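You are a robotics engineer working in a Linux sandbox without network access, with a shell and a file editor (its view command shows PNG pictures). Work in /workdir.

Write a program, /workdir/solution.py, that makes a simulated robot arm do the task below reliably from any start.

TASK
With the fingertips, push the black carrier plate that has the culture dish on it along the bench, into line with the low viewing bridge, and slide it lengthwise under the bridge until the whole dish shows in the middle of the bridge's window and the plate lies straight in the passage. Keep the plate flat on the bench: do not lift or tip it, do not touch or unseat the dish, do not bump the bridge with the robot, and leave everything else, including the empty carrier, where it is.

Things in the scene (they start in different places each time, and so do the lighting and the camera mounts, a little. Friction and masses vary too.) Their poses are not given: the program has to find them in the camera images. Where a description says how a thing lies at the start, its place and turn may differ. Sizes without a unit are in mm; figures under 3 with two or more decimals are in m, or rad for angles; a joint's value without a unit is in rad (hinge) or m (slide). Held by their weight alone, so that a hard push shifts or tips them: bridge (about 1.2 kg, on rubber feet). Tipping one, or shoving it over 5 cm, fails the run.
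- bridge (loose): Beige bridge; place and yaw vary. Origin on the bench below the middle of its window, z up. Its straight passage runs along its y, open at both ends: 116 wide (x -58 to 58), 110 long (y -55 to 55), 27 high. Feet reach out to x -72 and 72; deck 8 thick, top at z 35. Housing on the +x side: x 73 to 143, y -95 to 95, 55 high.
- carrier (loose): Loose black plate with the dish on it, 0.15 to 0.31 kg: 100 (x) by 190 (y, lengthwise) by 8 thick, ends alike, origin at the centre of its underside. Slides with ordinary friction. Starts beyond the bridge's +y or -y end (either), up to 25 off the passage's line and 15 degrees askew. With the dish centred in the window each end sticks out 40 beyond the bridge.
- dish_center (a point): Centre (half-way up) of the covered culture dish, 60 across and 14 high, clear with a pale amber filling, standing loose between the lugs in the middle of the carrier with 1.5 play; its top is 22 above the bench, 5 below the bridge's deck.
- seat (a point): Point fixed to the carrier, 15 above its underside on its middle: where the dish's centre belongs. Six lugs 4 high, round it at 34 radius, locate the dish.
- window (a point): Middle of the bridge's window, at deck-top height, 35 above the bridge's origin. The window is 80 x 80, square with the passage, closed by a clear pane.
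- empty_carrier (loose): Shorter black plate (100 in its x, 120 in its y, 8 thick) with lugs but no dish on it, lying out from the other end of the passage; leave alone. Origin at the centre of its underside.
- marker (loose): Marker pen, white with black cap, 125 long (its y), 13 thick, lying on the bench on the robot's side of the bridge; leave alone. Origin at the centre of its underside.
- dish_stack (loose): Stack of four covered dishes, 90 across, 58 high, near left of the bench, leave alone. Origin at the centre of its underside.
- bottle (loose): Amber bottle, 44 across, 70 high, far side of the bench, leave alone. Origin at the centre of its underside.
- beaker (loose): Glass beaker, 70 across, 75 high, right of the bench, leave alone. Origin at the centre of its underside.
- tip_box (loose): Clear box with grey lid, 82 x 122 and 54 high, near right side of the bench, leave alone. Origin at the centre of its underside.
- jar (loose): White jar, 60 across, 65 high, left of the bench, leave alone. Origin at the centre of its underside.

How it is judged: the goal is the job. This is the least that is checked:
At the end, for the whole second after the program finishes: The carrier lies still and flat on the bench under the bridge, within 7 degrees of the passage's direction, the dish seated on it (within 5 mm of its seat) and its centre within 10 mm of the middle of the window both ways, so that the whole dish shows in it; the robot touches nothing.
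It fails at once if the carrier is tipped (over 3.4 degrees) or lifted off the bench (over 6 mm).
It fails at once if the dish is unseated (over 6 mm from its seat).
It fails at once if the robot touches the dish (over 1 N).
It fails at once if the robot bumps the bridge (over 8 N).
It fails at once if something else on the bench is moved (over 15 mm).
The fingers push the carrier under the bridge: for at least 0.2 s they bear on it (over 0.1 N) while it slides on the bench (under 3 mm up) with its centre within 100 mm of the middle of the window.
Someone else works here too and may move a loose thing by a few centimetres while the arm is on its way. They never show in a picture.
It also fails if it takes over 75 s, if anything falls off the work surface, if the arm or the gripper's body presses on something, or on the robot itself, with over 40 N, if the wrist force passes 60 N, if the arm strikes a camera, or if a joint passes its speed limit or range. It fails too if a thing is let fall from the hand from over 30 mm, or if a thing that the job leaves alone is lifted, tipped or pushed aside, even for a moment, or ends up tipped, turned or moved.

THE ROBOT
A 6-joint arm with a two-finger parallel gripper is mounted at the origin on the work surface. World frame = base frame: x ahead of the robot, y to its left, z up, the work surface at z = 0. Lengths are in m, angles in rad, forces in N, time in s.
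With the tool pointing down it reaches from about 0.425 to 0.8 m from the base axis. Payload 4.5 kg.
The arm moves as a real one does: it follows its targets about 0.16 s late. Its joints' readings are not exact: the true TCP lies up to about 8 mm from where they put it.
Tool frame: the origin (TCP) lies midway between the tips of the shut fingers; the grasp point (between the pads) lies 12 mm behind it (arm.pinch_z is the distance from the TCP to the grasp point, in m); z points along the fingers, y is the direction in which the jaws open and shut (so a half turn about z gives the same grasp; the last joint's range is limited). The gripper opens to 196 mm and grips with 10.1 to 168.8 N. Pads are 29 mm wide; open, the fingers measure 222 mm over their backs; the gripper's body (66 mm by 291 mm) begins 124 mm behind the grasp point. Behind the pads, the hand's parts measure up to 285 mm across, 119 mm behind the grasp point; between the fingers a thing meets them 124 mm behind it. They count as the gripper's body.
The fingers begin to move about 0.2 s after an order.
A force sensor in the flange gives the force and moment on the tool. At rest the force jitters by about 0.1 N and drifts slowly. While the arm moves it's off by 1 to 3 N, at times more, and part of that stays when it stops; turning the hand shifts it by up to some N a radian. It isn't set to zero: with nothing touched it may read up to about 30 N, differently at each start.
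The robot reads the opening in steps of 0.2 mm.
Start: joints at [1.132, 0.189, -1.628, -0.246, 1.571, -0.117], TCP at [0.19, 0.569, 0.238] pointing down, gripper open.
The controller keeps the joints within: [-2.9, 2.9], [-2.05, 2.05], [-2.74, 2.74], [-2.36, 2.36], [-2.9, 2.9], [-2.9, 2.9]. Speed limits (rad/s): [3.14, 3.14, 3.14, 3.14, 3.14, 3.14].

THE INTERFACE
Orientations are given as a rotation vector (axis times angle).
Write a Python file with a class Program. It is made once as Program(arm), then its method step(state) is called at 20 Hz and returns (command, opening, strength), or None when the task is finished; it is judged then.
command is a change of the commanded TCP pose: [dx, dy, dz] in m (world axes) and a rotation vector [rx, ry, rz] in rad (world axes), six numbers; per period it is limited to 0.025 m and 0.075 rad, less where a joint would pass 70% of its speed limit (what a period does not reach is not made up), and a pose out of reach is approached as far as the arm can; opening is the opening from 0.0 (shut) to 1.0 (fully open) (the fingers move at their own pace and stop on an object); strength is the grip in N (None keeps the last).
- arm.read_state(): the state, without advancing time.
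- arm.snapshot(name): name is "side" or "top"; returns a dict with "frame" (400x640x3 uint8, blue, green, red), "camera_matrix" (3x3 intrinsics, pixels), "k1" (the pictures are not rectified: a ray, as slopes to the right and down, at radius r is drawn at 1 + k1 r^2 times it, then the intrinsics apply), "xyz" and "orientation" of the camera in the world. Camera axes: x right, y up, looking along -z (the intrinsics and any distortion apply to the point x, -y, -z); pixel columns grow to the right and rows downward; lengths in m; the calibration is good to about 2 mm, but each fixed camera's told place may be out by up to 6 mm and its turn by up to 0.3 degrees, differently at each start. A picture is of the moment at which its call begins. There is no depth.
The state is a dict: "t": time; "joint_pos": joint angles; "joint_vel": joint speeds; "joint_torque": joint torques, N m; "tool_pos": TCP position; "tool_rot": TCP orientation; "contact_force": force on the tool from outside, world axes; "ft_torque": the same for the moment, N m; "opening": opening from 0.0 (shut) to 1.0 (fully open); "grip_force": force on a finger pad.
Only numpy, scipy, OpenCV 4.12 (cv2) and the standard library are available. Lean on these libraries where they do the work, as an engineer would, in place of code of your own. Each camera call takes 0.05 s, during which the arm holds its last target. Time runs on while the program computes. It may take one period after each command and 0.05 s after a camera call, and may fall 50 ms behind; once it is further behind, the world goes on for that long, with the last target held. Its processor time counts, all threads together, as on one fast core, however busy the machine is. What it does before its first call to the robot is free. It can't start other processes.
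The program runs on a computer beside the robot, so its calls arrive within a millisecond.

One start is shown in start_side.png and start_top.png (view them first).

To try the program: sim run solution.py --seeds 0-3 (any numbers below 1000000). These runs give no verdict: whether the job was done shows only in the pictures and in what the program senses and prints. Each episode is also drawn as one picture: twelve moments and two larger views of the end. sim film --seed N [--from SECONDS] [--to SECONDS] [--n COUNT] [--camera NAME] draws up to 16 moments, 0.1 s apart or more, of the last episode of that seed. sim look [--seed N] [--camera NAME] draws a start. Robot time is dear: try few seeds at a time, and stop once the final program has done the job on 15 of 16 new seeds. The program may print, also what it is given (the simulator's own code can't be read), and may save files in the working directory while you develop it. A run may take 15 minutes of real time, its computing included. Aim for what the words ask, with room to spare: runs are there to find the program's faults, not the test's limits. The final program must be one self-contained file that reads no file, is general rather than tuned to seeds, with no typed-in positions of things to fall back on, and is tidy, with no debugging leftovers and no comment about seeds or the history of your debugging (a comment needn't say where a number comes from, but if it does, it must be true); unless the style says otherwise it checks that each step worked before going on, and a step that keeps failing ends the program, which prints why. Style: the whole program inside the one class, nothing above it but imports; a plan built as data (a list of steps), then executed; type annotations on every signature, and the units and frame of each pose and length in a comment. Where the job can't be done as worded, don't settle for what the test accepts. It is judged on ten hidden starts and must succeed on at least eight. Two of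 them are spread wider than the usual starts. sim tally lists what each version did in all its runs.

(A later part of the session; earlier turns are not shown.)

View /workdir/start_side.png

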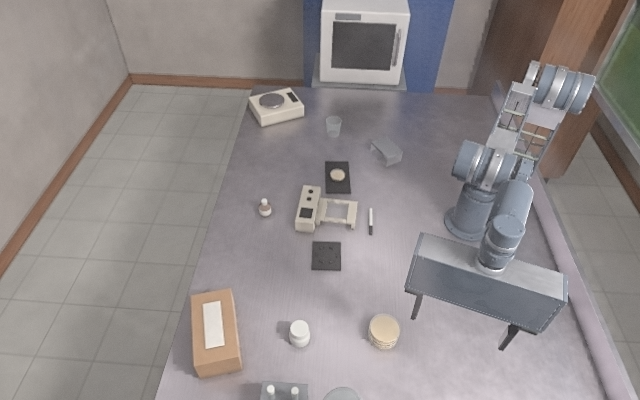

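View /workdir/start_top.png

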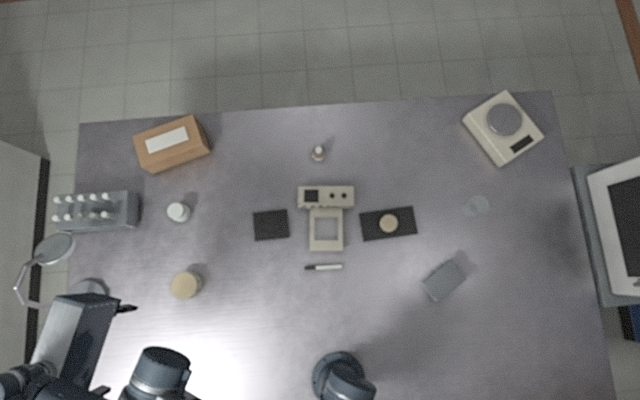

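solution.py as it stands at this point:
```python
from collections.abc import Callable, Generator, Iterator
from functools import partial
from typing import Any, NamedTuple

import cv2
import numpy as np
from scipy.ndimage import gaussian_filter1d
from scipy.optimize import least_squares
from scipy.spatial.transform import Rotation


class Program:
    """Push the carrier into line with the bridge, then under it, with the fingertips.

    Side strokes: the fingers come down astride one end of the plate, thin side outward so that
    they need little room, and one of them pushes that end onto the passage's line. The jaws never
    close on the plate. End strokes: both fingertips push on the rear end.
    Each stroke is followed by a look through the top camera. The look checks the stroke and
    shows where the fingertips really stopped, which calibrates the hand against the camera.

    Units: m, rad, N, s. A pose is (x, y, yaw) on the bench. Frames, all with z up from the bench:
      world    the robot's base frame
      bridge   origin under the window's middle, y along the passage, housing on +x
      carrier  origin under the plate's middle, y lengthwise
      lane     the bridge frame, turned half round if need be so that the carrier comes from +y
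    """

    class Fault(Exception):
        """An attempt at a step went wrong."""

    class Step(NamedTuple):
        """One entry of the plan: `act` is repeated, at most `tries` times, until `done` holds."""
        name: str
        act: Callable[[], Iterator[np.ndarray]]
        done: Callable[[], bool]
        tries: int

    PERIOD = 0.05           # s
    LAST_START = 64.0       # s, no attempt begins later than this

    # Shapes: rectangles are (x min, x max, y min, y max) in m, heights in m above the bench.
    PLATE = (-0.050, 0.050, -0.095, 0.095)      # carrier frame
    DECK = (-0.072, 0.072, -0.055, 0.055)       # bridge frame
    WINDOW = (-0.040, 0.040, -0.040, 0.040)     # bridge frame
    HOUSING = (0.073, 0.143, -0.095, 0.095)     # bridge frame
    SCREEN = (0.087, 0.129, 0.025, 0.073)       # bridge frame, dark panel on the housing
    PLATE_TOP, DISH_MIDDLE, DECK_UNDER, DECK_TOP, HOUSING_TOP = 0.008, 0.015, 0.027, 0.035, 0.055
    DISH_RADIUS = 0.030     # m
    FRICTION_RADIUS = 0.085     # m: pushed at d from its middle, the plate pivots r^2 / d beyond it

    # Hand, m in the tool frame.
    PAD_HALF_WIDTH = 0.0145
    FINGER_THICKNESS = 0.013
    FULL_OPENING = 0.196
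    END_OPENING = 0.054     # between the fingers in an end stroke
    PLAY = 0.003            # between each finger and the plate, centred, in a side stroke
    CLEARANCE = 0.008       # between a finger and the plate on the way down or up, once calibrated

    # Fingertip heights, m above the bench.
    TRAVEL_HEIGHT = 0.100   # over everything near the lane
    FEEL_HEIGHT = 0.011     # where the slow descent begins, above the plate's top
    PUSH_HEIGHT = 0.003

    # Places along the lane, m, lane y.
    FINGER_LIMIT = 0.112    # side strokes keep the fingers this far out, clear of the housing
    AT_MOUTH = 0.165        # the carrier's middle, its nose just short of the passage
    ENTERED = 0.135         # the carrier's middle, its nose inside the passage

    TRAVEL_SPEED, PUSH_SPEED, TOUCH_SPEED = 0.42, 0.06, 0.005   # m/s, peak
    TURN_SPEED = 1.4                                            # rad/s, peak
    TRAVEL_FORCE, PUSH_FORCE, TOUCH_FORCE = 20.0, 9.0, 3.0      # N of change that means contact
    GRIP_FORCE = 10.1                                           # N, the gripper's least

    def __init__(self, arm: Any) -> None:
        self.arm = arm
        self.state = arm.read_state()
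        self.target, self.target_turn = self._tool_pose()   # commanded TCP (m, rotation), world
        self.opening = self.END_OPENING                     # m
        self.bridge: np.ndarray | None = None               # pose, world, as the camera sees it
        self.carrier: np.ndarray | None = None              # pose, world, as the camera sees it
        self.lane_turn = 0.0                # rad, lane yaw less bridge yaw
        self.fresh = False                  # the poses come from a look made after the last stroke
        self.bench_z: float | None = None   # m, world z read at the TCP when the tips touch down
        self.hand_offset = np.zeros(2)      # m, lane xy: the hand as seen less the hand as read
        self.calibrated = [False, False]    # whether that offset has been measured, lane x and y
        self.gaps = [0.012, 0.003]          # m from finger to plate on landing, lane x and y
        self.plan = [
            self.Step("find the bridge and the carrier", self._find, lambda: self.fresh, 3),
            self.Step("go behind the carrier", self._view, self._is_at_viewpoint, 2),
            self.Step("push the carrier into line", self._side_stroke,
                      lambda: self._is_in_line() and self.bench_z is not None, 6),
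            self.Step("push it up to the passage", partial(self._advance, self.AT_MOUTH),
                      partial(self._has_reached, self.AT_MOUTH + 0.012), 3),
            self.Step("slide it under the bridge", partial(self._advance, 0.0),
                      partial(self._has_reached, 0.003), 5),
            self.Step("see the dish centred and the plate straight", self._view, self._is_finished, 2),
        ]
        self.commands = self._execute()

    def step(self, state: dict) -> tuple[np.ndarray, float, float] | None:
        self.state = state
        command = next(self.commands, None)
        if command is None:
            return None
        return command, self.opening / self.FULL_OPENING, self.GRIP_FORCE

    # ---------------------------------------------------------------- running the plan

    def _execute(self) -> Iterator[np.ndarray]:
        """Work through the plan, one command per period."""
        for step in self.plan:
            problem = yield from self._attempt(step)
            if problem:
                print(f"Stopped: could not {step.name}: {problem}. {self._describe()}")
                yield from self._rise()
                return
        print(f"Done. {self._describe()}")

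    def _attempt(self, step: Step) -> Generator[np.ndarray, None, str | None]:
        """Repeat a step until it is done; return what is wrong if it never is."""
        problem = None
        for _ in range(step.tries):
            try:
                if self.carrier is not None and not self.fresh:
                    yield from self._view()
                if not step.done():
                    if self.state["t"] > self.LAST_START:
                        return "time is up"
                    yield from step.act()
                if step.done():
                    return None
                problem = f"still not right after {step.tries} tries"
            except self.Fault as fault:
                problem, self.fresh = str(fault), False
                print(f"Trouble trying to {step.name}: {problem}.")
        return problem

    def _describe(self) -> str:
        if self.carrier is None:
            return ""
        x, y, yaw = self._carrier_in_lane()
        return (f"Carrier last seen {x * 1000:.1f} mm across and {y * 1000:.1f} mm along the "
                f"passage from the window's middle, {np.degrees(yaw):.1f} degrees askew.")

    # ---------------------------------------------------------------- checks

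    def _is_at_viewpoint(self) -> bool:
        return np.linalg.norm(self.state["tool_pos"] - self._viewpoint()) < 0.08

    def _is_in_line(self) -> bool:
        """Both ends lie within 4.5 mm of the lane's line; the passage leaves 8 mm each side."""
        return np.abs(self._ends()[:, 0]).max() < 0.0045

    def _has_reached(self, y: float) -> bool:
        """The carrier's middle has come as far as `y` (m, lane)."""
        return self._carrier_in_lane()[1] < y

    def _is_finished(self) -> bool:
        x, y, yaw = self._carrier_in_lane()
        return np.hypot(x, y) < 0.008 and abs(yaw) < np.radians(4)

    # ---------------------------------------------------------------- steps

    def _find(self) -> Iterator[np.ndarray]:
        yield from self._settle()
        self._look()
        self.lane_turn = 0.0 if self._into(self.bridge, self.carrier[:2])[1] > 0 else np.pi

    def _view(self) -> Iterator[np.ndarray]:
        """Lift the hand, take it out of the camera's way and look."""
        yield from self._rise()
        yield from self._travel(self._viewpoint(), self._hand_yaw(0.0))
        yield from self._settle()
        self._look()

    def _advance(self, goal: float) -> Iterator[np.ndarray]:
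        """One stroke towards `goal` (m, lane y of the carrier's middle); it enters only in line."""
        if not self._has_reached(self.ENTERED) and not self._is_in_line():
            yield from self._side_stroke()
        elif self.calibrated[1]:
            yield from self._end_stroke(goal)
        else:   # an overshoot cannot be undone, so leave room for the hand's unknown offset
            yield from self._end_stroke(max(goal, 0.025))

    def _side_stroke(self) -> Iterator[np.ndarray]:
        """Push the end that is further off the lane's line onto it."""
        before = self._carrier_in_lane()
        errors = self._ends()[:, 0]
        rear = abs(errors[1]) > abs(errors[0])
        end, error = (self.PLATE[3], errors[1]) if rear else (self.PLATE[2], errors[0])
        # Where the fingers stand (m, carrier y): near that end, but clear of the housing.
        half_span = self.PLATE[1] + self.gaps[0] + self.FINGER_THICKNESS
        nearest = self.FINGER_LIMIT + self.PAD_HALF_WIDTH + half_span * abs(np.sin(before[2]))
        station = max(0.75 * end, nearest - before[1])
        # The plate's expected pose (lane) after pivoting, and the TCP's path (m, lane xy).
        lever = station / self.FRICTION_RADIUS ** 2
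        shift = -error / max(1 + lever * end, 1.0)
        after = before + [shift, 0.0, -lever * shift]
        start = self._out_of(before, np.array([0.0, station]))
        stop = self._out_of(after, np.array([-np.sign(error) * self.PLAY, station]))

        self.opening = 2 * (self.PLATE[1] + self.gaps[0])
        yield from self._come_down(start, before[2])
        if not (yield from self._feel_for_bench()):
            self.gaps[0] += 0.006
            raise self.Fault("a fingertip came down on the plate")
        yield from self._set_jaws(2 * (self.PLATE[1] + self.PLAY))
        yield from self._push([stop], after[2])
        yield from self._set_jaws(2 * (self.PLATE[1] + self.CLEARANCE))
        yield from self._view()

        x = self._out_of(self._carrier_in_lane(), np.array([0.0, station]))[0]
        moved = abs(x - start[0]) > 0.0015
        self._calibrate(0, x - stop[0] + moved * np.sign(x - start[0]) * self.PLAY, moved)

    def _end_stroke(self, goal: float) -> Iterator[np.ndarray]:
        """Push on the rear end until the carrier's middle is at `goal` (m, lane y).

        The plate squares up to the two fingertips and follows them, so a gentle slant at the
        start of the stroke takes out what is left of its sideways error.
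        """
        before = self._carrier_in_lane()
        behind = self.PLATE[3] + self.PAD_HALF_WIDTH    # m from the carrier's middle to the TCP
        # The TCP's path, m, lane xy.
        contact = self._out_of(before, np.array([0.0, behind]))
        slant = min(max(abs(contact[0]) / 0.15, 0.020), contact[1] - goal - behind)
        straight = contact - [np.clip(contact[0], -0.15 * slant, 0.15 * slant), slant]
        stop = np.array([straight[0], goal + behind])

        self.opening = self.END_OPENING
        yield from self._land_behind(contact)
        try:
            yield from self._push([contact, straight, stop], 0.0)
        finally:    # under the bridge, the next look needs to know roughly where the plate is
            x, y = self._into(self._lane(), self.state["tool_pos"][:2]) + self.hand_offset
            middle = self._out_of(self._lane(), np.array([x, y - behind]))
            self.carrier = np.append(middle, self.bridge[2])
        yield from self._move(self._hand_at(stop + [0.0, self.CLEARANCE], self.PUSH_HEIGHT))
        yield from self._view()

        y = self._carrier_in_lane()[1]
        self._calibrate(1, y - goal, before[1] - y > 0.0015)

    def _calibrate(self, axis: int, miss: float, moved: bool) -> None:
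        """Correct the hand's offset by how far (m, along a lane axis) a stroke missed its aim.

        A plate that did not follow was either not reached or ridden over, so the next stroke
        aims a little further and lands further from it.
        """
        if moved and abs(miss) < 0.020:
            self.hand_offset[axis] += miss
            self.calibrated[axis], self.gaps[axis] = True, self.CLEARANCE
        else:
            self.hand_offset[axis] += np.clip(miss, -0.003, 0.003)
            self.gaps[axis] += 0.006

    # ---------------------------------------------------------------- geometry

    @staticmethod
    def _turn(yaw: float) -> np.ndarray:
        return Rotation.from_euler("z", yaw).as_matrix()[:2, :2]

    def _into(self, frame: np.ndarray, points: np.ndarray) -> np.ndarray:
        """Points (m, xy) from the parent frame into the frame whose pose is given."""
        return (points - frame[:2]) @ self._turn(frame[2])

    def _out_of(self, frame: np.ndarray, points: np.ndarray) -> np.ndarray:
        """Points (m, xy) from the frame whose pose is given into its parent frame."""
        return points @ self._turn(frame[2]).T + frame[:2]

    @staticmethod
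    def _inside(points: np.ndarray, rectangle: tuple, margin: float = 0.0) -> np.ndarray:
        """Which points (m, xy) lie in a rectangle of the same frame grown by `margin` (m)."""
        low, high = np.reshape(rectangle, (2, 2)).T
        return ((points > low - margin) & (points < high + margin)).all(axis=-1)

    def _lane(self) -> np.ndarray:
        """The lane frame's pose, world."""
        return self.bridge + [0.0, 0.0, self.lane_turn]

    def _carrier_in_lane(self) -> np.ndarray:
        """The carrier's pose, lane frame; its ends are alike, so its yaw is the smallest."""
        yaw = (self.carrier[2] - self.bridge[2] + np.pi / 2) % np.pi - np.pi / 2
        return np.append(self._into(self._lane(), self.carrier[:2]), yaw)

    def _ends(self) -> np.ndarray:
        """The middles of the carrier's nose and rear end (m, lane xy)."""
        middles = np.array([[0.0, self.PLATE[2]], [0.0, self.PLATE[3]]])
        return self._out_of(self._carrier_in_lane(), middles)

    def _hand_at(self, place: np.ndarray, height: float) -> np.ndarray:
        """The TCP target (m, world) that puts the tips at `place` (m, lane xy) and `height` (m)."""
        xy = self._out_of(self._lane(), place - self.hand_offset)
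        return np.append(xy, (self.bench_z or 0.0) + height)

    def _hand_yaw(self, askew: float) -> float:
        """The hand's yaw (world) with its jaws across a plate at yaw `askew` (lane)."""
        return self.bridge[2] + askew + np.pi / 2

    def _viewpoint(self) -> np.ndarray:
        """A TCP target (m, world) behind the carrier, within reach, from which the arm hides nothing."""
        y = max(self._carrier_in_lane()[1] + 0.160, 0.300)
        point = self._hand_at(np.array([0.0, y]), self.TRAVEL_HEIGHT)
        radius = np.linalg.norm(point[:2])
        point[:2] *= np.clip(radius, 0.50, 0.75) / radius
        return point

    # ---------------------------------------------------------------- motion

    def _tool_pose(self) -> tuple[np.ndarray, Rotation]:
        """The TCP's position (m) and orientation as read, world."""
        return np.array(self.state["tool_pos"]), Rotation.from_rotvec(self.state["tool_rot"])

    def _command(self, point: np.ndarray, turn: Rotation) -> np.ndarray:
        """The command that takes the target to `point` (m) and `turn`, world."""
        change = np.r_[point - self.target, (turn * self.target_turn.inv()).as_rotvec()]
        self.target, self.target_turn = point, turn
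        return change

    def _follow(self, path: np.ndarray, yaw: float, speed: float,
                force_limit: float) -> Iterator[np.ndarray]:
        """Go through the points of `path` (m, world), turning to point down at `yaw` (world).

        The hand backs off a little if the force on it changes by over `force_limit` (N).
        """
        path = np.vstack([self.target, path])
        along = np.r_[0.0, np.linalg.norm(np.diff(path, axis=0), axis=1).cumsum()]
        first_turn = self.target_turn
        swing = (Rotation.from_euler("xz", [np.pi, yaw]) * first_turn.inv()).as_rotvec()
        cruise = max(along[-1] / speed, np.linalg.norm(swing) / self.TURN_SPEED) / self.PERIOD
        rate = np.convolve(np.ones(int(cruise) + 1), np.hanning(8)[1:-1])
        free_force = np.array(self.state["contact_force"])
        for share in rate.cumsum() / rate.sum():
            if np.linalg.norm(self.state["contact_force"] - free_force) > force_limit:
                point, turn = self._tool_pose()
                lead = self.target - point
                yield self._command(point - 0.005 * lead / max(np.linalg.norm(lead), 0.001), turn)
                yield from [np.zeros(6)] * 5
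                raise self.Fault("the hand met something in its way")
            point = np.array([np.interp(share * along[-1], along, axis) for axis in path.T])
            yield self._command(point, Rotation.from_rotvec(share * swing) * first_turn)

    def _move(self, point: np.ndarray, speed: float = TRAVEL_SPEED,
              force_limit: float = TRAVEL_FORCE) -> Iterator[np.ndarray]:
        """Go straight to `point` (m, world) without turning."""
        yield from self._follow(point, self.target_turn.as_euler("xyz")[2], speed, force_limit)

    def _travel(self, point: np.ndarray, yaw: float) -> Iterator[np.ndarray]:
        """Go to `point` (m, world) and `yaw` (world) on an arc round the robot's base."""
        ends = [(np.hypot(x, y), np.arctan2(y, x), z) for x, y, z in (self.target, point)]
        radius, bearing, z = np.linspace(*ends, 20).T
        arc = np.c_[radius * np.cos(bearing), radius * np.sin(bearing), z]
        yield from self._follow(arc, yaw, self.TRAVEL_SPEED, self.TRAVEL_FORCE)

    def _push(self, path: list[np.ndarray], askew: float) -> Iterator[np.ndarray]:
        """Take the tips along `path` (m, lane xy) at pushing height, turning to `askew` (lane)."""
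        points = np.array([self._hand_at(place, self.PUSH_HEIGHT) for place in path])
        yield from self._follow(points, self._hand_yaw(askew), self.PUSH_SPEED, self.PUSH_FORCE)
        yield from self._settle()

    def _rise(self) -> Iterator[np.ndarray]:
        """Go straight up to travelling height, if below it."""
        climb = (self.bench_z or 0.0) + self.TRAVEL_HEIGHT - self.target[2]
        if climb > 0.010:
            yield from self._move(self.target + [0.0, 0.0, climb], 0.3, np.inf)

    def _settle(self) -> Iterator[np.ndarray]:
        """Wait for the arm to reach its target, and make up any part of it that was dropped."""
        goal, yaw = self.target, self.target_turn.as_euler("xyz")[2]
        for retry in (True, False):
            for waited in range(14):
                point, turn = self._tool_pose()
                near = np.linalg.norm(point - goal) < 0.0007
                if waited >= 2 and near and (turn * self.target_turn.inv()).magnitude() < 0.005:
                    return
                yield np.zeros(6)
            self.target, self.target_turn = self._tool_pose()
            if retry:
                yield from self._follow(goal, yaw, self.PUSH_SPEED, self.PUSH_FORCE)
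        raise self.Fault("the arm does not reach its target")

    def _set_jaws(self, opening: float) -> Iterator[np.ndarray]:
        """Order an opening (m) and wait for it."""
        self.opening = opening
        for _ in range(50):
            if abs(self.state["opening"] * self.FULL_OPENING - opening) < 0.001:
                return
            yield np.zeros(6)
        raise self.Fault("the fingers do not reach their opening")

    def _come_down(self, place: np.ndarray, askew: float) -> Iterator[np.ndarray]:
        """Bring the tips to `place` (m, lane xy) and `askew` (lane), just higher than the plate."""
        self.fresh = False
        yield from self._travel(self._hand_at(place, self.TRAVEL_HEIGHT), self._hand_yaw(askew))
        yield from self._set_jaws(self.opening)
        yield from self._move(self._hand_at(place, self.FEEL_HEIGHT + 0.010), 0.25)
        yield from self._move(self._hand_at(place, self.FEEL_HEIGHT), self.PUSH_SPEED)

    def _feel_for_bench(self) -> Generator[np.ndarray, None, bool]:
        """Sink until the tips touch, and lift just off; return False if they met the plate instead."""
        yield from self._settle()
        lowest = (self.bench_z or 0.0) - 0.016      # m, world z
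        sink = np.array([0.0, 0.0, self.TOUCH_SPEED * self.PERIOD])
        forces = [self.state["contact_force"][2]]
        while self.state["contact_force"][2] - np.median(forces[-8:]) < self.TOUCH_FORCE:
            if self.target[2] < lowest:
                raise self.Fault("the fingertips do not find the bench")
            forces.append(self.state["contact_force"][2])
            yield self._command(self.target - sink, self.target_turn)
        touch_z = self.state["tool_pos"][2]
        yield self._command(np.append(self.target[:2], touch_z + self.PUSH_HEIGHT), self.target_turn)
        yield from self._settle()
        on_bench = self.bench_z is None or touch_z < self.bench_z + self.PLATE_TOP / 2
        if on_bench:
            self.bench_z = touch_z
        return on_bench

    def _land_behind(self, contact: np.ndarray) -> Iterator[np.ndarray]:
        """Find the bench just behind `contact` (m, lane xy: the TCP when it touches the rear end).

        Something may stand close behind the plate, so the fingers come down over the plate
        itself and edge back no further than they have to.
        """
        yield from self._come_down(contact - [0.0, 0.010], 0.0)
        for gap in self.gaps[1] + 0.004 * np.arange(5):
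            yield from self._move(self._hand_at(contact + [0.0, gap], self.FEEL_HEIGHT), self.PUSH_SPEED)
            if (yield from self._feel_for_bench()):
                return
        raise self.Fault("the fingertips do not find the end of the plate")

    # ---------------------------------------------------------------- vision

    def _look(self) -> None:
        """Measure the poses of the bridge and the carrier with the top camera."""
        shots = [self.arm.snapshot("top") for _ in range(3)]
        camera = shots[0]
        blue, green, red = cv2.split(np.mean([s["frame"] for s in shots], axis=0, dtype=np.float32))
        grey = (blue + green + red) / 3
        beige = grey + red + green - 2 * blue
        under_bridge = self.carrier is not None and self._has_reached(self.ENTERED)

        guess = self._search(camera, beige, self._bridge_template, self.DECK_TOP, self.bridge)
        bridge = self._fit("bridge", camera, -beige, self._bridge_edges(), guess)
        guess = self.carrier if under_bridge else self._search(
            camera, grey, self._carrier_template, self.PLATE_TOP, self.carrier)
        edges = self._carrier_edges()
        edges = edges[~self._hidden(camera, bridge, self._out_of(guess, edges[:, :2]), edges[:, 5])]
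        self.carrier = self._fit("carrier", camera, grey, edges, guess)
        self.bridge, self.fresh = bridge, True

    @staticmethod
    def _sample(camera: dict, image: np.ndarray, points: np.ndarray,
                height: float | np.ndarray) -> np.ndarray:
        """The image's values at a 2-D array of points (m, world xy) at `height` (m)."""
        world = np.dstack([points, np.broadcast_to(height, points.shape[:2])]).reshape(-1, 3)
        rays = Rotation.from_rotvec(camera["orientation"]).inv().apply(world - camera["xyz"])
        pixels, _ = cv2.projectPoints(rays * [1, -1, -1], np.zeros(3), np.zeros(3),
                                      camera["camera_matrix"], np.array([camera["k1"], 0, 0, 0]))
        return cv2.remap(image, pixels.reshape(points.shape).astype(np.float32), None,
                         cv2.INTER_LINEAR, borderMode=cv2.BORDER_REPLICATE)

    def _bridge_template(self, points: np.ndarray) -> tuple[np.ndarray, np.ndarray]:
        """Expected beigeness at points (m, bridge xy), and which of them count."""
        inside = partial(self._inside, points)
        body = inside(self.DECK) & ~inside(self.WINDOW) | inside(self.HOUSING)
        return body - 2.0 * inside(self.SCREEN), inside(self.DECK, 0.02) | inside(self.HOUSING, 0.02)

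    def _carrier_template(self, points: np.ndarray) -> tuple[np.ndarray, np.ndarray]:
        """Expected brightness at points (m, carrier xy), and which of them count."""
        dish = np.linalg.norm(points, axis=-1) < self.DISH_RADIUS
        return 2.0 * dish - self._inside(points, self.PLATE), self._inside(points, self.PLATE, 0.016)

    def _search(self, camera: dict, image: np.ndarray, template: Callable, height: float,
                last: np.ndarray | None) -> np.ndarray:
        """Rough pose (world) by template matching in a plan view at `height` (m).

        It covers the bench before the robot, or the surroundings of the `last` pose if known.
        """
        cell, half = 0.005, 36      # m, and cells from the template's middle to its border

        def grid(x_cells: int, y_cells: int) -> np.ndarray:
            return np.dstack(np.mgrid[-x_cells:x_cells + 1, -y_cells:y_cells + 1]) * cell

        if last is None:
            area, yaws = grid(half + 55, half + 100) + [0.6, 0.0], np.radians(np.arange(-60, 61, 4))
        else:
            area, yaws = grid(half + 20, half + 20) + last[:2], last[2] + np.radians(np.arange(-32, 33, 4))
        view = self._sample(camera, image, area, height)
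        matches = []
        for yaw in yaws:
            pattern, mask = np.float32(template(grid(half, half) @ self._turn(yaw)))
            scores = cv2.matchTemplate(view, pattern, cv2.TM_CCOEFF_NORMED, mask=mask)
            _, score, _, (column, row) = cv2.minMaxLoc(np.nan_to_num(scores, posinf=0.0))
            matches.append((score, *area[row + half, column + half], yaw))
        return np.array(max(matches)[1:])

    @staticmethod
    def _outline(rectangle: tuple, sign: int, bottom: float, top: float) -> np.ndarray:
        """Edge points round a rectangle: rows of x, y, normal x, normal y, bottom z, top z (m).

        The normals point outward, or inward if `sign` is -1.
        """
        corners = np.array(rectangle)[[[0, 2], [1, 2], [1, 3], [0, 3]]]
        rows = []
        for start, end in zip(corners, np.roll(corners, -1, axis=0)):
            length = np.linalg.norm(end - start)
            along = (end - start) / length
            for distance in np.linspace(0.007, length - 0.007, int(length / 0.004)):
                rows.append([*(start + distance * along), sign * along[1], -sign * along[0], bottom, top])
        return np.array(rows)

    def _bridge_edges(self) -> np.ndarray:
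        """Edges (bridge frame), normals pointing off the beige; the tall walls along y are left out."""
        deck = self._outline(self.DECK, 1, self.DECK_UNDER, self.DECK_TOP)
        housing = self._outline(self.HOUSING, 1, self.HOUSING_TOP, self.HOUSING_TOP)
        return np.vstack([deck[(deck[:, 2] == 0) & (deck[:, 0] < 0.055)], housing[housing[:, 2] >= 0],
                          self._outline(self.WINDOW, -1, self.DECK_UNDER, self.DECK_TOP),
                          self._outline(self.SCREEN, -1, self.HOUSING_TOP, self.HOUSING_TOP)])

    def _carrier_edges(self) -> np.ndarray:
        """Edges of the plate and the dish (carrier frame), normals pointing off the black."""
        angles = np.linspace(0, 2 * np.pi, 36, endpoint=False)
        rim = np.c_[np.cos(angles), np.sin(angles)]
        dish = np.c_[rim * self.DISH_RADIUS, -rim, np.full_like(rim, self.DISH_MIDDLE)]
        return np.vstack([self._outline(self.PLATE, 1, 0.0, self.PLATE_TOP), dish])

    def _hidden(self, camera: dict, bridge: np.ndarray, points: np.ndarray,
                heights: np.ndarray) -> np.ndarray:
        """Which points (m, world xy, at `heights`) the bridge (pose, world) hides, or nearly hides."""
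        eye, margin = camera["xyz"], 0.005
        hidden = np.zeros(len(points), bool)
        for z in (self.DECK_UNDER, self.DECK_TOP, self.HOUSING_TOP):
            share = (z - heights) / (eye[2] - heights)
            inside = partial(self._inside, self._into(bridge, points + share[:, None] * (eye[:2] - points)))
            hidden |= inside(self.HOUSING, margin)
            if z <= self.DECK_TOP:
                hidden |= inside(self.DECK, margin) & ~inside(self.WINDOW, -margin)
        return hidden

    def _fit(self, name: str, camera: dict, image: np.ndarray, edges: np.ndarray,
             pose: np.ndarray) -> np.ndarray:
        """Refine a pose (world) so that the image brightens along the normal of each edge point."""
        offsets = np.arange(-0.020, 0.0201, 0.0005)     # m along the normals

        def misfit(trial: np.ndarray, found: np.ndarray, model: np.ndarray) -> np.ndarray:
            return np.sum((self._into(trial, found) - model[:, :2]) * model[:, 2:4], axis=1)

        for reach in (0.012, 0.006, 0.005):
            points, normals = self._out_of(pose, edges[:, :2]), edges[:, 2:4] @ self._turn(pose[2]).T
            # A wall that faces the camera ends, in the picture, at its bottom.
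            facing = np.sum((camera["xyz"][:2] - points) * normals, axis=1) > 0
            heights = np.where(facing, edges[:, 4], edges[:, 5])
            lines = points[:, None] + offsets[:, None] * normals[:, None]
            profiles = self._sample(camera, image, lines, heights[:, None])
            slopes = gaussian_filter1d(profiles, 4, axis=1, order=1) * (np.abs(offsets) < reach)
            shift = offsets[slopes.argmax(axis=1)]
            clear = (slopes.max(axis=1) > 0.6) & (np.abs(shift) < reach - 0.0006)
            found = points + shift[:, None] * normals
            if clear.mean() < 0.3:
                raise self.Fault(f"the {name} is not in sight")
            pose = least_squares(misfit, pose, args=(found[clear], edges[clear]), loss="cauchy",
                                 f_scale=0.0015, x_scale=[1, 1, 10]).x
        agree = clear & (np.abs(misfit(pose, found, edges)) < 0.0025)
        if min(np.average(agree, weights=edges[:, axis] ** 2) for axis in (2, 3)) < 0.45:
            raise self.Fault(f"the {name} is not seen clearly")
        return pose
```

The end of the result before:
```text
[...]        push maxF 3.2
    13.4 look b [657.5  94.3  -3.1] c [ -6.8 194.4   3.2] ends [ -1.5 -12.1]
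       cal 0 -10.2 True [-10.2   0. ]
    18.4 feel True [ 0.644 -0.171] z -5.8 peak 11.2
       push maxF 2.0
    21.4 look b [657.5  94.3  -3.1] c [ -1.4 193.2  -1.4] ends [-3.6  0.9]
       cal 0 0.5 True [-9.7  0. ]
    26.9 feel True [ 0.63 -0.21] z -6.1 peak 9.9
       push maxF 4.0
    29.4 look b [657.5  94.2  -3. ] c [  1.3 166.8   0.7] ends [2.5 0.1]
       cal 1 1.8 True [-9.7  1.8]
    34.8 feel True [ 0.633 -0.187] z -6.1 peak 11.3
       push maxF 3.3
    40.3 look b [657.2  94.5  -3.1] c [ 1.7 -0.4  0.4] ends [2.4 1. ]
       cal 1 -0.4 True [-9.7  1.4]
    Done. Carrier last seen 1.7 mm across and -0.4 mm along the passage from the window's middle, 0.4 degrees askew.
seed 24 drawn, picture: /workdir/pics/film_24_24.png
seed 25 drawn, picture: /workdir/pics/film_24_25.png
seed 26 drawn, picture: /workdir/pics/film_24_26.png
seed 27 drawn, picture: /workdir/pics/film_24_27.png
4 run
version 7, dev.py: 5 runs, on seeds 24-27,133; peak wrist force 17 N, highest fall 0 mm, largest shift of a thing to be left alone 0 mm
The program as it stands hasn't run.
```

```bash
cd /workdir; python3 - <<'E'
s=open('solution.py').read()
a=s.index("        on_bench = self.bench_z is None");b=s.index("    def _land_behind")
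s=s[:a]+'''        if self.bench_z is None:    # a first touch high enough to be the plate's top needs a second
            self.bench_z = touch_z
            return touch_z < self.PLATE_TOP - self.TCP_ERROR - 0.001
        if touch_z > self.bench_z + self.PLATE_TOP / 2:
            return False
        self.bench_z = touch_z
        return True

'''+s[b:]
s=s.replace('''    FULL_OPENING = 0.196
''','''    FULL_OPENING = 0.196
    TCP_ERROR = 0.008       # at most, between the TCP as read and the true one
''')
s=s.replace("lowest = (self.bench_z or 0.0) - 0.016 ","lowest = (self.bench_z or 0.0) - 2 * self.TCP_ERROR")
s=s.replace('''return False if they met the plate instead."""''','''return False if that may be the plate."""''')
s=s.replace('"a fingertip came down on the plate"','"a fingertip seems to have come down on the plate"')
open('solution.py','w').write(s)
E
./mkdev.sh; python3 - <<'E'
import pickle,glob,cv2,numpy as np
I=[]
for f in sorted(glob.glob('/workdir/data/r*.pkl')):
    log,L=pickle.load(open(f,'rb'))
    a,b=[np.mean([s['frame'] for s in l[1]],0).mean(2) for l in(L[0],L[-1])]
    im=np.dstack([a,b,b])[110:340,140:530].astype(np.uint8).copy();cv2.putText(im,f[14:],(3,14),0,.5,(0,255,255));I.append(im)
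while len(I)%4:I.append(I[0]*0)
cv2.imwrite('/workdir/v.png',np.vstack([np.hstack(I[i:i+4]) for i in range(0,len(I),4)]))
E
```

View /workdir/v.png

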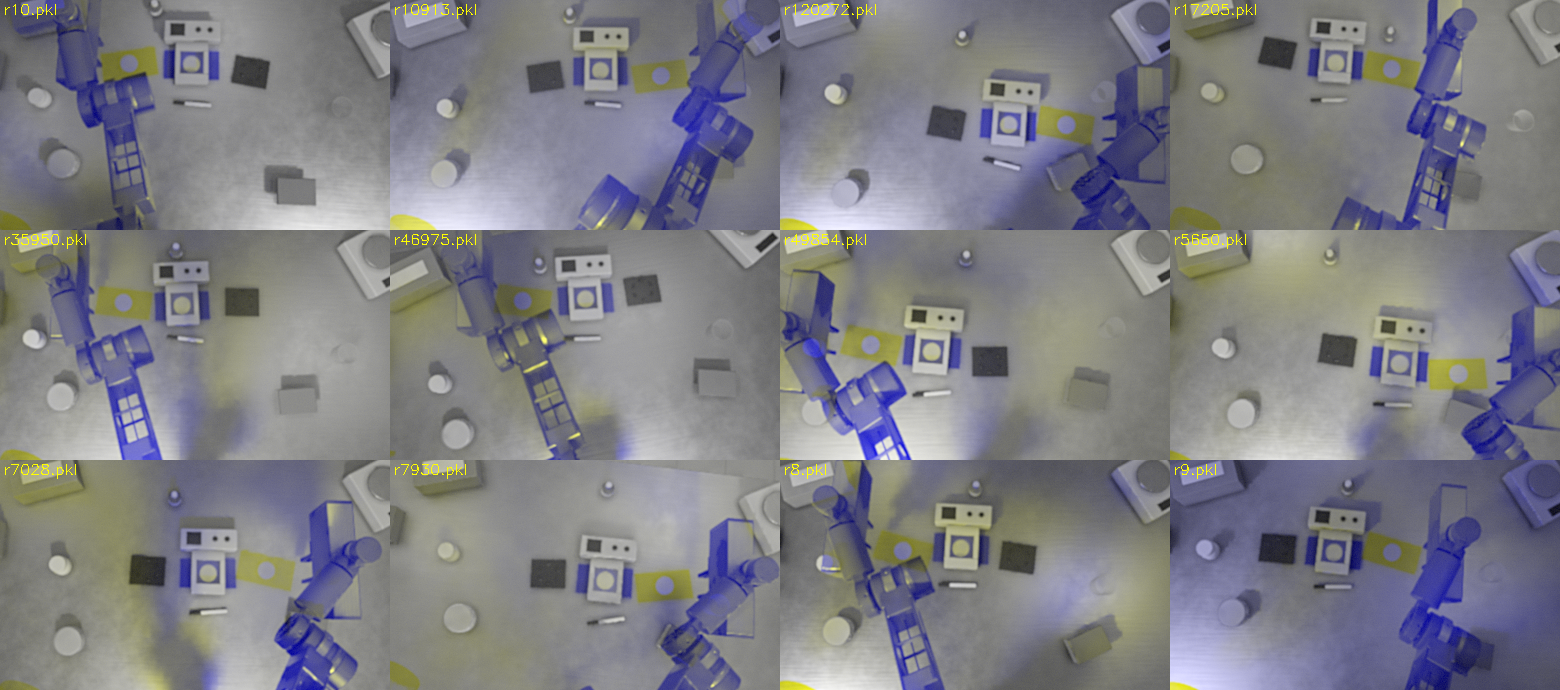

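```bash
cd /workdir; python3 - <<'E'
s=open('solution.py').read()
def rep(a,b):
    global s
    assert s.count(a)==1,a
    s=s.replace(a,b)
rep('''        x = self._out_of(self._carrier_in_lane(), np.array([0.0, station]))[0]
        moved = abs(x - start[0]) > 0.0015
        self._calibrate(0, x - stop[0] + moved * np.sign(x - start[0]) * self.PLAY, moved)
''','''        x, y = self._out_of(self._carrier_in_lane(), np.array([0.0, station]))
        moved = abs(x - start[0]) > 0.0015
        if abs(y - stop[1]) < 0.012:    # else someone has moved the carrier or the bridge meanwhile
            self._calibrate(0, x - stop[0] + moved * np.sign(x - start[0]) * self.PLAY, moved)
''')
rep("LAST_START = 64.0 ","LAST_START = 63.5 ")
open('solution.py','w').write(s)
E
./mkdev.sh
for s in $(seq 160 259); do f=$(sim look --seed $s --camera top | sed 's/picture: //'); mv $f looks/top_$s.png; done
cat > vt.py <<'E'
import pickle,numpy as np,cv2,re
from multiprocessing import Pool
cv2.setNumThreads(1)
src=open('solution.py').read().replace("        if min(np.average(agree","        self.q.append(min(np.average(agree, weights=edges[:, axis] ** 2) for axis in (2, 3)))\n        if min(np.average(agree")
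exec(src)
d=pickle.load(open('data/p2.pkl','rb'))
def one(s):
    best=None
    for k in(1,.975,1.025,.95,1.05):
        c=dict(d['top'][0]);c['frame']=cv2.imread(f'looks/top_{s}.png');K=c['camera_matrix'].copy();K[0,0]*=k;K[1,1]*=k;c['camera_matrix']=K
        class A:
            read_state=staticmethod(lambda:d['state']);snapshot=staticmethod(lambda n:c)
        p=Program(A);p.q=[]
        try:p._look()
        except Program.Fault as e: continue
        r=(min(p.q),s,k,np.round(p.q,2),(p._carrier_in_lane()*[1e3,1e3,57.3]).round(),p.bridge.round(2))
        if best is None or r[0]>best[0]:best=r
        if best[0]>.8:break
    return best or (0,s,0,0,np.zeros(3),np.zeros(3))
R=sorted(Pool(4).map(one,range(100,260)),key=lambda r:r[0])
for r in R[:10]:print(r)
C=np.abs([r[4] for r in R]);B=np.array([r[5] for r in R]);print(C.min(0),C.max(0),B.min(0),B.max(0))
print(sorted([(round(np.hypot(*r[5][:2]),2),r[1]) for r in R])[-4:], [(r[1],r[4]) for r in R if abs(r[4][0])>21 and abs(r[4][2])>12])
E
OMP_NUM_THREADS=1 python3 vt.py
```

```text
(np.float64(0.6513761467889908), 190, 1, array([0.65, 0.87]), array([  4., 212., -11.]), array([ 0.67, -0.12,  0.09]))
(np.float64(0.7521636980595229), 239, 1, array([0.98, 0.75]), array([ 20., 195., -13.]), array([ 0.49,  0.06, -0.04]))
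(np.float64(0.7562585790337917), 214, 1, array([0.96, 0.76]), array([  -2., -206.,  -14.]), array([ 0.51, -0.12,  0.1 ]))
(np.float64(0.7614678899082569), 168, 1, array([0.76, 0.92]), array([ -16., -204.,    0.]), array([0.52, 0.09, 0.02]))
(np.float64(0.7794117647058824), 227, 1, array([0.97, 0.78]), array([ -17., -213.,   14.]), array([ 0.51, -0.02, -0.04]))
(np.float64(0.7798165137614679), 138, 1, array([0.78, 0.91]), array([ -20., -202.,  -10.]), array([ 0.58, -0.06,  0.14]))
(np.float64(0.7891108666349832), 141, 1, array([0.92, 0.79]), array([   2., -205.,   -6.]), array([ 0.59, -0.07, -0.11]))
(np.float64(0.7926799436572056), 181, 1, array([0.88, 0.79]), array([ 20., 206.,  -1.]), array([ 0.51,  0.1 , -0.  ]))
(np.float64(0.8071032679641101), 112, 1, array([0.89, 0.81]), array([-21., 201.,  -7.]), array([ 0.6 ,  0.03, -0.17]))
(np.float64(0.8073394495412844), 119, 1, array([0.81, 0.95]), array([ 12., 192., -14.]), array([ 0.66, -0.11, -0.11]))
[  0. 189.   0.] [ 27. 219.  14.] [ 0.41 -0.15 -0.23] [0.69 0.14 0.23]
[(np.float64(0.68), 189), (np.float64(0.68), 190), (np.float64(0.69), 223), (np.float64(0.69), 236)] [(197, array([ -22., -211.,  -13.])), (165, array([  26., -197.,   14.]))]
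```

```bash
cd /workdir; cat >> vt.py <<'E'
P=[(r[1],r[5],r[5][:2]+Program._turn(r[5][2])@(r[4][:2]/1e3),r[4]) for r in R]
print('plus side, low y');[print(p) for p in sorted([p for p in P if p[3][1]>0],key=lambda p:p[2][1])[:5]]
print('near');[print(p) for p in sorted(P,key=lambda p:np.hypot(*(p[1][:2]*.35+p[2]*.65)))[:4]]
print('far');[print(p) for p in sorted(P,key=lambda p:-np.hypot(*(p[2]*1.6-.6*p[1][:2])))[:3]]
E
OMP_NUM_THREADS=1 python3 vt.py | tail -15
python3 - <<'E'
import pickle,glob,numpy as np
src=open('/workdir/solution.py').read().replace("        if min(np.average(agree","        self.q.append(min(np.average(agree, weights=edges[:, axis] ** 2) for axis in (2, 3)))\n        if min(np.average(agree")
exec(src)
for f in sorted(glob.glob('/workdir/data/r*.pkl')):
    log,L=pickle.load(open(f,'rb'));o=[]
    for t,sh,pri,b,c,lt in L:
        class A:
            read_state=staticmethod(lambda:log[0][1]);it=iter(sh);snapshot=staticmethod(lambda n:next(A.it))
        p=Program(A);p.q=[];p.bridge,p.carrier=pri;p.lane_turn=lt;p._look();o.append('%.2f/%.2f'%tuple(p.q))
    print(f[14:],b.round(2),round(lt),*o)
E
```

```text
plus side, low y
(237, array([ 0.55, -0.15,  0.05]), array([0.55948021, 0.04071215]), array([ 19., 190.,  -8.]))
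(135, array([ 0.53, -0.13,  0.17]), array([0.48650637, 0.05835685]), array([-11., 193.,  -0.]))
(122, array([ 0.66, -0.13, -0.08]), array([0.69392537, 0.06792188]), array([ 18., 200., -12.]))
(177, array([ 0.47, -0.12, -0.02]), array([0.49281595, 0.07058183]), array([ 19., 191.,  11.]))
(119, array([ 0.66, -0.11, -0.11]), array([0.69300491, 0.07952223]), array([ 12., 192., -14.]))
near
(156, array([ 0.42, -0.  , -0.11]), array([ 0.38479953, -0.20940135]), array([ -12., -212.,    7.]))
(182, array([ 0.42, -0.05,  0.02]), array([0.43205706, 0.14728058]), array([ 16., 197.,  -7.]))
(167, array([ 0.41, -0.01, -0.11]), array([ 0.40991733, -0.22026173]), array([  23., -209.,    8.]))
(157, array([0.42, 0.1 , 0.02]), array([ 0.44301593, -0.10057983]), array([  19., -201.,    6.]))
far
(220, array([ 0.65, -0.01,  0.12]), array([ 0.69634768, -0.21895428]), array([  21., -213.,   14.]))
(217, array([ 0.64, -0.04,  0.05]), array([ 0.67092044, -0.25772672]), array([  20., -219.,    6.]))
(106, array([ 0.64,  0.03, -0.07]), array([0.67551503, 0.22198615]), array([ 22., 194.,  -9.]))
r10.pkl [0.67 0.01 0.04] 0 0.91/0.94 0.91/0.79 0.94/0.83 0.93/0.81 0.94/0.81 0.80/0.91 0.89/0.92 0.87/0.92
r10913.pkl [ 0.62 -0.08 -0.04] 3 0.98/0.98 0.96/0.98 0.97/0.94 0.98/0.98 0.99/0.60 0.96/0.92
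r120272.pkl [ 0.46 -0.13 -0.09] 3 0.97/0.99 0.99/0.95 0.99/0.93 0.99/0.96 0.98/0.95 0.98/0.92 0.83/1.00
r17205.pkl [ 0.66  0.09 -0.05] 3 0.99/0.93 0.97/0.91 0.96/0.86 0.96/0.88 1.00/0.91 0.82/0.92
r35950.pkl [0.62 0.03 0.06] 0 0.98/0.99 0.95/0.90 0.92/0.83 0.96/0.79 0.94/0.82 0.99/0.87 1.00/0.94
r46975.pkl [ 0.66 -0.04 -0.12] 0 1.00/0.96 1.00/0.84 1.00/0.76 1.00/0.76 1.00/0.75 0.94/0.90
r49854.pkl [ 0.46  0.11 -0.08] 0 1.00/0.98 1.00/0.75 1.00/0.75 1.00/0.85 0.94/0.98
r5650.pkl [ 0.45 -0.13 -0.09] 3 0.72/0.99 0.89/0.91 0.87/0.93 0.89/0.65 0.89/0.96
r7028.pkl [ 0.5  -0.04  0.01] 3 1.00/0.84 0.99/0.89 0.99/0.99 0.98/0.96 0.97/0.87 0.98/0.96
r7930.pkl [ 0.51 -0.08  0.02] 3 0.97/0.96 0.95/0.90 0.94/0.85 0.97/0.81 0.95/0.88 0.96/0.74 0.96/0.98
r8.pkl [ 0.58  0.02 -0.07] 0 0.99/0.96 0.96/0.63 0.99/0.75 0.94/0.84 0.75/0.93 0.79/0.89 0.83/0.90
r9.pkl [ 0.57  0.08 -0.1 ] 3 0.96/0.98 0.98/0.87 0.98/0.85 0.99/0.80 0.99/0.80 0.94/0.95 0.89/0.90 0.85/0.91
```

```bash
cd /workdir; python3 - <<'E'
s=open('solution.py').read()
a=s.index("    def _viewpoint");b=s.index("    # ---",a)
s=s[:a]+'''    def _viewpoint(self) -> np.ndarray:
        """A TCP target (m, world) behind the carrier, in easy reach, with the arm off the camera's view."""
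        behind = np.array([0.0, max(self._carrier_in_lane()[1] + 0.170, 0.300)])
        x, y, z = self._hand_at(behind, self.TRAVEL_HEIGHT)
        radius = np.clip(np.hypot(x, y), 0.50, 0.75)
        bearing = np.copysign(max(abs(np.arctan2(y, x)), np.radians(32)), y)
        return np.array([radius * np.cos(bearing), radius * np.sin(bearing), z])

'''+s[b:]
open('solution.py','w').write(s)
E
./mkdev.sh; for s in 237 182 220 119; do sim run dev.py --seeds $s & done; wait; sim tally | tail -2
```

```text
seed 119: ran (34.84 s, 0.64 s of it while the program computed)
  peaks (forces smoothed over 0.04 s; joint_speed as a share of its limit): {'wrist_N': 11.55, 'joint_speed': 0.23}
  printed:
    tag 31621
    0.1 look b [651.7 -80.   -6. ] c [ 13.5 190.5 -13.8] ends [-9.2 36.1]
    2.7 look b [651.8 -80.1  -6.1] c [ 13.3 190.7 -13.9] ends [-9.4 36.1]
    9.3 feel True [0.709 0.175] z -6.7 peak 9.3
       push maxF 2.1
    13.0 look b [651.8 -80.2  -6. ] c [ -0.6 188.6  -1.2] ends [-2.5  1.3]
       cal 0 2.0 True [2. 0.]
    18.6 feel True [0.683 0.219] z -6.7 peak 8.5
       push maxF 2.3
    21.6 look b [651.7 -80.   -6.1] c [  0.6 174.8   0.2] ends [0.9 0.4]
       cal 1 9.8 True [2.  9.8]
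    27.3 feel True [0.68  0.201] z -6.6 peak 10.5
       push maxF 3.4
    33.3 look b [651.3 -80.1  -6.1] c [ 1.7 -0.3 -0.2] ends [1.4 2.1]
       cal 1 -0.3 True [2.  9.5]
    Done. Carrier last seen 1.7 mm across and -0.3 mm along the passage from the window's middle, -0.2 degrees askew.
seed 119 drawn, picture: /workdir/pics/film_26_119.png
1 run
seed 182: ran (40.15 s, 0.75 s of it while the program computed)
  peaks (forces smoothed over 0.04 s; joint_speed as a share of its limit): {'wrist_N': 19.89, 'joint_speed': 0.39}
  printed:
    tag 20503
    0.1 look b [440.2 -35.1  -3.3] c [ 15.7 196.3  -7.2] ends [ 3.9 27.6]
    2.4 look b [440.2 -35.2  -3.2] c [ 16.  196.6  -7.2] ends [ 4.2 27.9]
    8.4 feel True [0.48 0.23] z -4.7 peak 20.2
       push maxF 1.8
    11.5 look b [440.3 -35.1  -3.2] c [  5.8 194.4   2.9] ends [10.5  1. ]
       cal 0 1.8 True [1.8 0. ]
    16.5 feel True [0.455 0.094] z -3.8 peak 20.1
       push maxF 1.9
    19.7 look b [440.3 -35.2  -3.2] c [  1.1 196.1  -0.1] ends [0.9 1.3]
       cal 0 0.9 True [2.7 0. ]
    25.3 feel True [0.456 0.273] z -4.8 peak 14.4
       push maxF 4.2
    27.9 look b [440.2 -35.1  -3.2] c [  1.2 174.2   0.3] ends [1.7 0.7]
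       cal 1 9.2 True [2.7 9.2]
    33.1 feel True [0.454 0.247] z -4.7 peak 14.1
       push maxF 4.3
    38.6 look b [439.9 -34.9  -3.2] c [ 2.2 -0.3 -0.1] ends [2.1 2.3]
       cal 1 -0.3 True [2.7 9. ]
    Done. Carrier last seen 2.2 mm across and -0.3 mm along the passage from the window's middle, -0.1 degrees askew.
seed 237: ran (41.51 s, 0.66 s of it while the program computed)
  peaks (forces smoothed over 0.04 s; joint_speed as a share of its limit): {'wrist_N': 18.91, 'joint_speed': 0.34}
  printed:
    tag 48296
    0.1 look b [ 545.1 -114.7    5. ] c [ 18.3 192.4  -8.3] ends [ 4.6 32.1]
    2.5 look b [ 545.1 -114.7    5. ] c [ 18.1 192.6  -8.3] ends [ 4.5 31.8]
    8.5 feel True [0.551 0.15 ] z -4.9 peak 18.1
       push maxF 1.6
    11.9 look b [ 545.1 -114.7    5. ] c [  7.8 190.8   2.6] ends [12.1  3.6]
       cal 0 4.2 True [4.2 0. ]
    17.2 feel True [0.54  0.015] z -4.5 peak 15.4
       push maxF 2.1
    20.5 look b [ 545.1 -114.7    5. ] c [  1.1 191.9  -1.4] ends [-1.2  3.4]
       cal 0 -0.8 True [3.5 0. ]
    26.0 feel True [0.519 0.189] z -5.0 peak 16.0
       push maxF 2.5
    28.8 look b [ 545.1 -114.7    5. ] c [  1.4 174.8   0.1] ends [1.6 1.3]
       cal 1 9.8 True [3.5 9.8]
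    34.3 feel True [0.518 0.167] z -4.9 peak 18.4
       push maxF 3.0
    40.1 look b [ 544.9 -114.6    4.9] c [-0.1 -1.2  0.4] ends [ 0.6 -0.8]
       cal 1 -1.2 True [3.5 8.7]
    Done. Carrier last seen -0.1 mm across and -1.2 mm along the passage from the window's middle, 0.4 degrees askew.
seed 182 drawn, picture: /workdir/pics/film_27_182.png
1 run
seed 237 drawn, picture: /workdir/pics/film_28_237.png
1 run
seed 220: ran (47.04 s, 1.04 s of it while the program computed)
  peaks (forces smoothed over 0.04 s; joint_speed as a share of its limit): {'wrist_N': 9.97, 'joint_speed': 0.26}
  printed:
    tag 38548
    0.1 look b [646.6  21.1   7.4] c [  17.9 -211.6   13.4] ends [39.8 -4.1]
    4.8 look b [646.7  21.    7.4] c [-17.6 211.7  13.4] ends [  4.4 -39.6]
    11.2 feel True [ 0.717 -0.253] z -6.7 peak 8.2
       push maxF 2.8
    14.8 look b [646.6  21.    7.5] c [ -4.  207.1   1.5] ends [-1.6 -6.5]
       cal 0 -6.4 True [-6.4  0. ]
    19.8 feel True [ 0.682 -0.255] z -6.4 peak 9.1
       push maxF 1.5
    23.0 look b [646.6  21.    7.5] c [ -1.2 206.7  -0.9] ends [-2.7  0.4]
       cal 0 0.1 True [-6.3  0. ]
    27.2 feel False [ 0.682 -0.296] z 0.7 peak 4.0
    31.0 feel True [ 0.682 -0.3  ] z -6.9 peak 8.1
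       push maxF 2.7
    34.4 look b [646.7  20.8   7.5] c [  0.4 160.5   0.3] ends [ 0.9 -0. ]
       cal 1 -4.5 True [-6.3 -4.5]
    39.9 feel True [ 0.678 -0.26 ] z -6.7 peak 8.2
       push maxF 3.2
    45.6 look b [646.3  21.1   7.5] c [0.5 0.  0.6] ends [ 1.4 -0.4]
       cal 1 0.0 True [-6.3 -4.5]
    Done. Carrier last seen 0.5 mm across and 0.0 mm along the passage from the window's middle, 0.6 degrees askew.
seed 220 drawn, picture: /workdir/pics/film_25_220.png
1 run
version 8, dev.py: 4 runs, on seeds 119,182,220,237; peak wrist force 20 N, highest fall 0 mm, largest shift of a thing to be left alone 0 mm
The program as it stands hasn't run.
```

```bash
cd /workdir; mk(){ (cat dev.py; cat <<P
Dev=Program
class Program(Dev):
    n=0
    def _look(s):
        super()._look();s.n+=1
        if s.n==2: s.carrier=s.carrier+np.array($1);print('   (stale pose injected)')
P
) > $2; }; mk "[0.028,0.012,0.1]" stale1.py; mk "[-0.005,-0.035,0.0]" stale2.py
sed 's/c=arm.snapshot(n);/c=arm.snapshot(n);c["xyz"]=c["xyz"]+[-0.007,0.012,0];/' dev.py > camerr.py
sim run stale1.py --seeds 25; sim run stale2.py --seeds 25; sim run camerr.py --seeds 27; sim tally | tail -4
```

```text
seed 25: ran (50.78 s, 0.93 s of it while the program computed)
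  peaks (forces smoothed over 0.04 s; joint_speed as a share of its limit): {'wrist_N': 14.59, 'joint_speed': 0.28}
  printed:
    tag 10913
    0.1 look b [619.6 -78.   -2. ] c [ -17.8 -209.6    8. ] ends [ -4.5 -31. ]
    4.7 look b [619.8 -78.1  -1.9] c [ 18.4 209.8   8. ] ends [31.6  5.1]
       (stale pose injected)
    9.4 feel False [ 0.637 -0.345] z 1.7 peak 5.8
    Trouble trying to push the carrier into line: a fingertip seems to have come down on the plate.
    11.2 look b [619.8 -78.1  -1.9] c [ 18.4 209.8   8.2] ends [31.9  5. ]
    17.8 feel True [ 0.587 -0.216] z -5.3 peak 14.3
       push maxF 2.3
    21.7 look b [619.8 -78.1  -1.9] c [  4.9 211.5  -3. ] ends [-0.   9.8]
       cal 0 0.7 True [0.7 0. ]
    26.8 feel True [ 0.603 -0.36 ] z -6.1 peak 11.4
       push maxF 2.1
    29.9 look b [619.8 -78.2  -1.9] c [  0.9 210.    0.7] ends [ 2.  -0.2]
       cal 0 0.1 True [0.8 0. ]
    35.5 feel True [ 0.611 -0.401] z -6.8 peak 11.0
       push maxF 2.7
    38.5 look b [619.9 -78.2  -1.8] c [  0.9 165.    0.4] ends [1.6 0.2]
       cal 1 -0.0 True [ 0.8 -0. ]
    43.8 feel True [ 0.612 -0.361] z -6.5 peak 8.4
       push maxF 2.2
    49.3 look b [619.5 -77.6  -2.1] c [0.6 0.1 0.8] ends [ 2.  -0.7]
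       cal 1 0.1 True [0.8 0.1]
    Done. Carrier last seen 0.6 mm across and 0.1 mm along the passage from the window's middle, 0.8 degrees askew.
seed 25 drawn, picture: /workdir/pics/film_29_25.png
1 run
seed 25: ran (44.07 s, 0.82 s of it while the program computed)
  peaks (forces smoothed over 0.04 s; joint_speed as a share of its limit): {'wrist_N': 14.18, 'joint_speed': 0.29}
  printed:
    tag 10913
    0.1 look b [619.6 -78.   -2. ] c [ -17.8 -209.6    8. ] ends [ -4.5 -31. ]
    4.7 look b [619.8 -78.1  -1.9] c [ 18.4 209.8   8. ] ends [31.6  5.1]
       (stale pose injected)
    10.9 feel True [ 0.582 -0.251] z -5.4 peak 13.0
       push maxF 2.8
    14.8 look b [619.7 -78.1  -1.9] c [  3.6 214.   -2. ] ends [0.3 6.8]
    19.9 feel True [ 0.604 -0.363] z -6.1 peak 9.3
       push maxF 2.3
    23.1 look b [619.8 -78.1  -1.9] c [  0.9 213.1   0.4] ends [1.6 0.2]
       cal 0 0.4 True [0.4 0. ]
    28.7 feel True [ 0.609 -0.404] z -6.8 peak 11.0
       push maxF 3.3
    31.7 look b [619.8 -78.3  -1.9] c [  1.1 164.7   0.4] ends [1.7 0.5]
       cal 1 -0.3 True [ 0.4 -0.3]
    37.1 feel True [ 0.611 -0.361] z -6.5 peak 8.7
       push maxF 3.0
    42.6 look b [619.5 -77.6  -2.1] c [0.9 0.4 0.9] ends [ 2.5 -0.6]
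       cal 1 0.4 True [0.4 0.1]
    Done. Carrier last seen 0.9 mm across and 0.4 mm along the passage from the window's middle, 0.9 degrees askew.
seed 25 drawn, picture: /workdir/pics/film_30_25.png
1 run
seed 27: ran (39.85 s, 0.7 s of it while the program computed)
  peaks (forces smoothed over 0.04 s; joint_speed as a share of its limit): {'wrist_N': 14.62, 'joint_speed': 0.28}
  printed:
    tag 17205
    0.1 look b [650.5 106.3  -3. ] c [  -9.5 -196.4   -8.6] ends [-23.7   4.8]
    4.2 look b [650.4 106.4  -3.1] c [  9.  196.6  -8.5] ends [-5. 23.]
    10.5 feel True [ 0.616 -0.159] z -5.5 peak 12.6
       push maxF 2.4
    14.0 look b [650.5 106.4  -3.1] c [ -2.5 195.   -0.1] ends [-2.8 -2.3]
       cal 0 -1.7 True [-1.7  0. ]
    18.2 feel False [ 0.634 -0.201] z 1.8 peak 5.8
    20.2 feel False [ 0.634 -0.205] z 1.7 peak 4.7
    23.7 feel True [ 0.634 -0.209] z -6.1 peak 12.7
       push maxF 2.8
    27.0 look b [650.5 106.3  -3.1] c [  0.8 153.9   0.4] ends [1.5 0.1]
       cal 1 -11.1 True [ -1.7 -11.1]
    32.7 feel True [ 0.634 -0.176] z -6.0 peak 13.2
       push maxF 2.4
    38.3 look b [650.2 106.4  -3.2] c [1.1 0.7 0.4] ends [1.8 0.4]
       cal 1 0.7 True [ -1.7 -10.4]
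    Done. Carrier last seen 1.1 mm across and 0.7 mm along the passage from the window's middle, 0.4 degrees askew.
seed 27 drawn, picture: /workdir/pics/film_31_27.png
1 run
version 9, stale1.py: 1 runs, on seeds 25; peak wrist force 15 N, highest fall 0 mm, largest shift of a thing to be left alone 0 mm
version 10, stale2.py: 1 runs, on seeds 25; peak wrist force 14 N, highest fall 0 mm, largest shift of a thing to be left alone 0 mm
version 11, camerr.py: 1 runs, on seeds 27; peak wrist force 15 N, highest fall 0 mm, largest shift of a thing to be left alone 0 mm
The program as it stands hasn't run.
```

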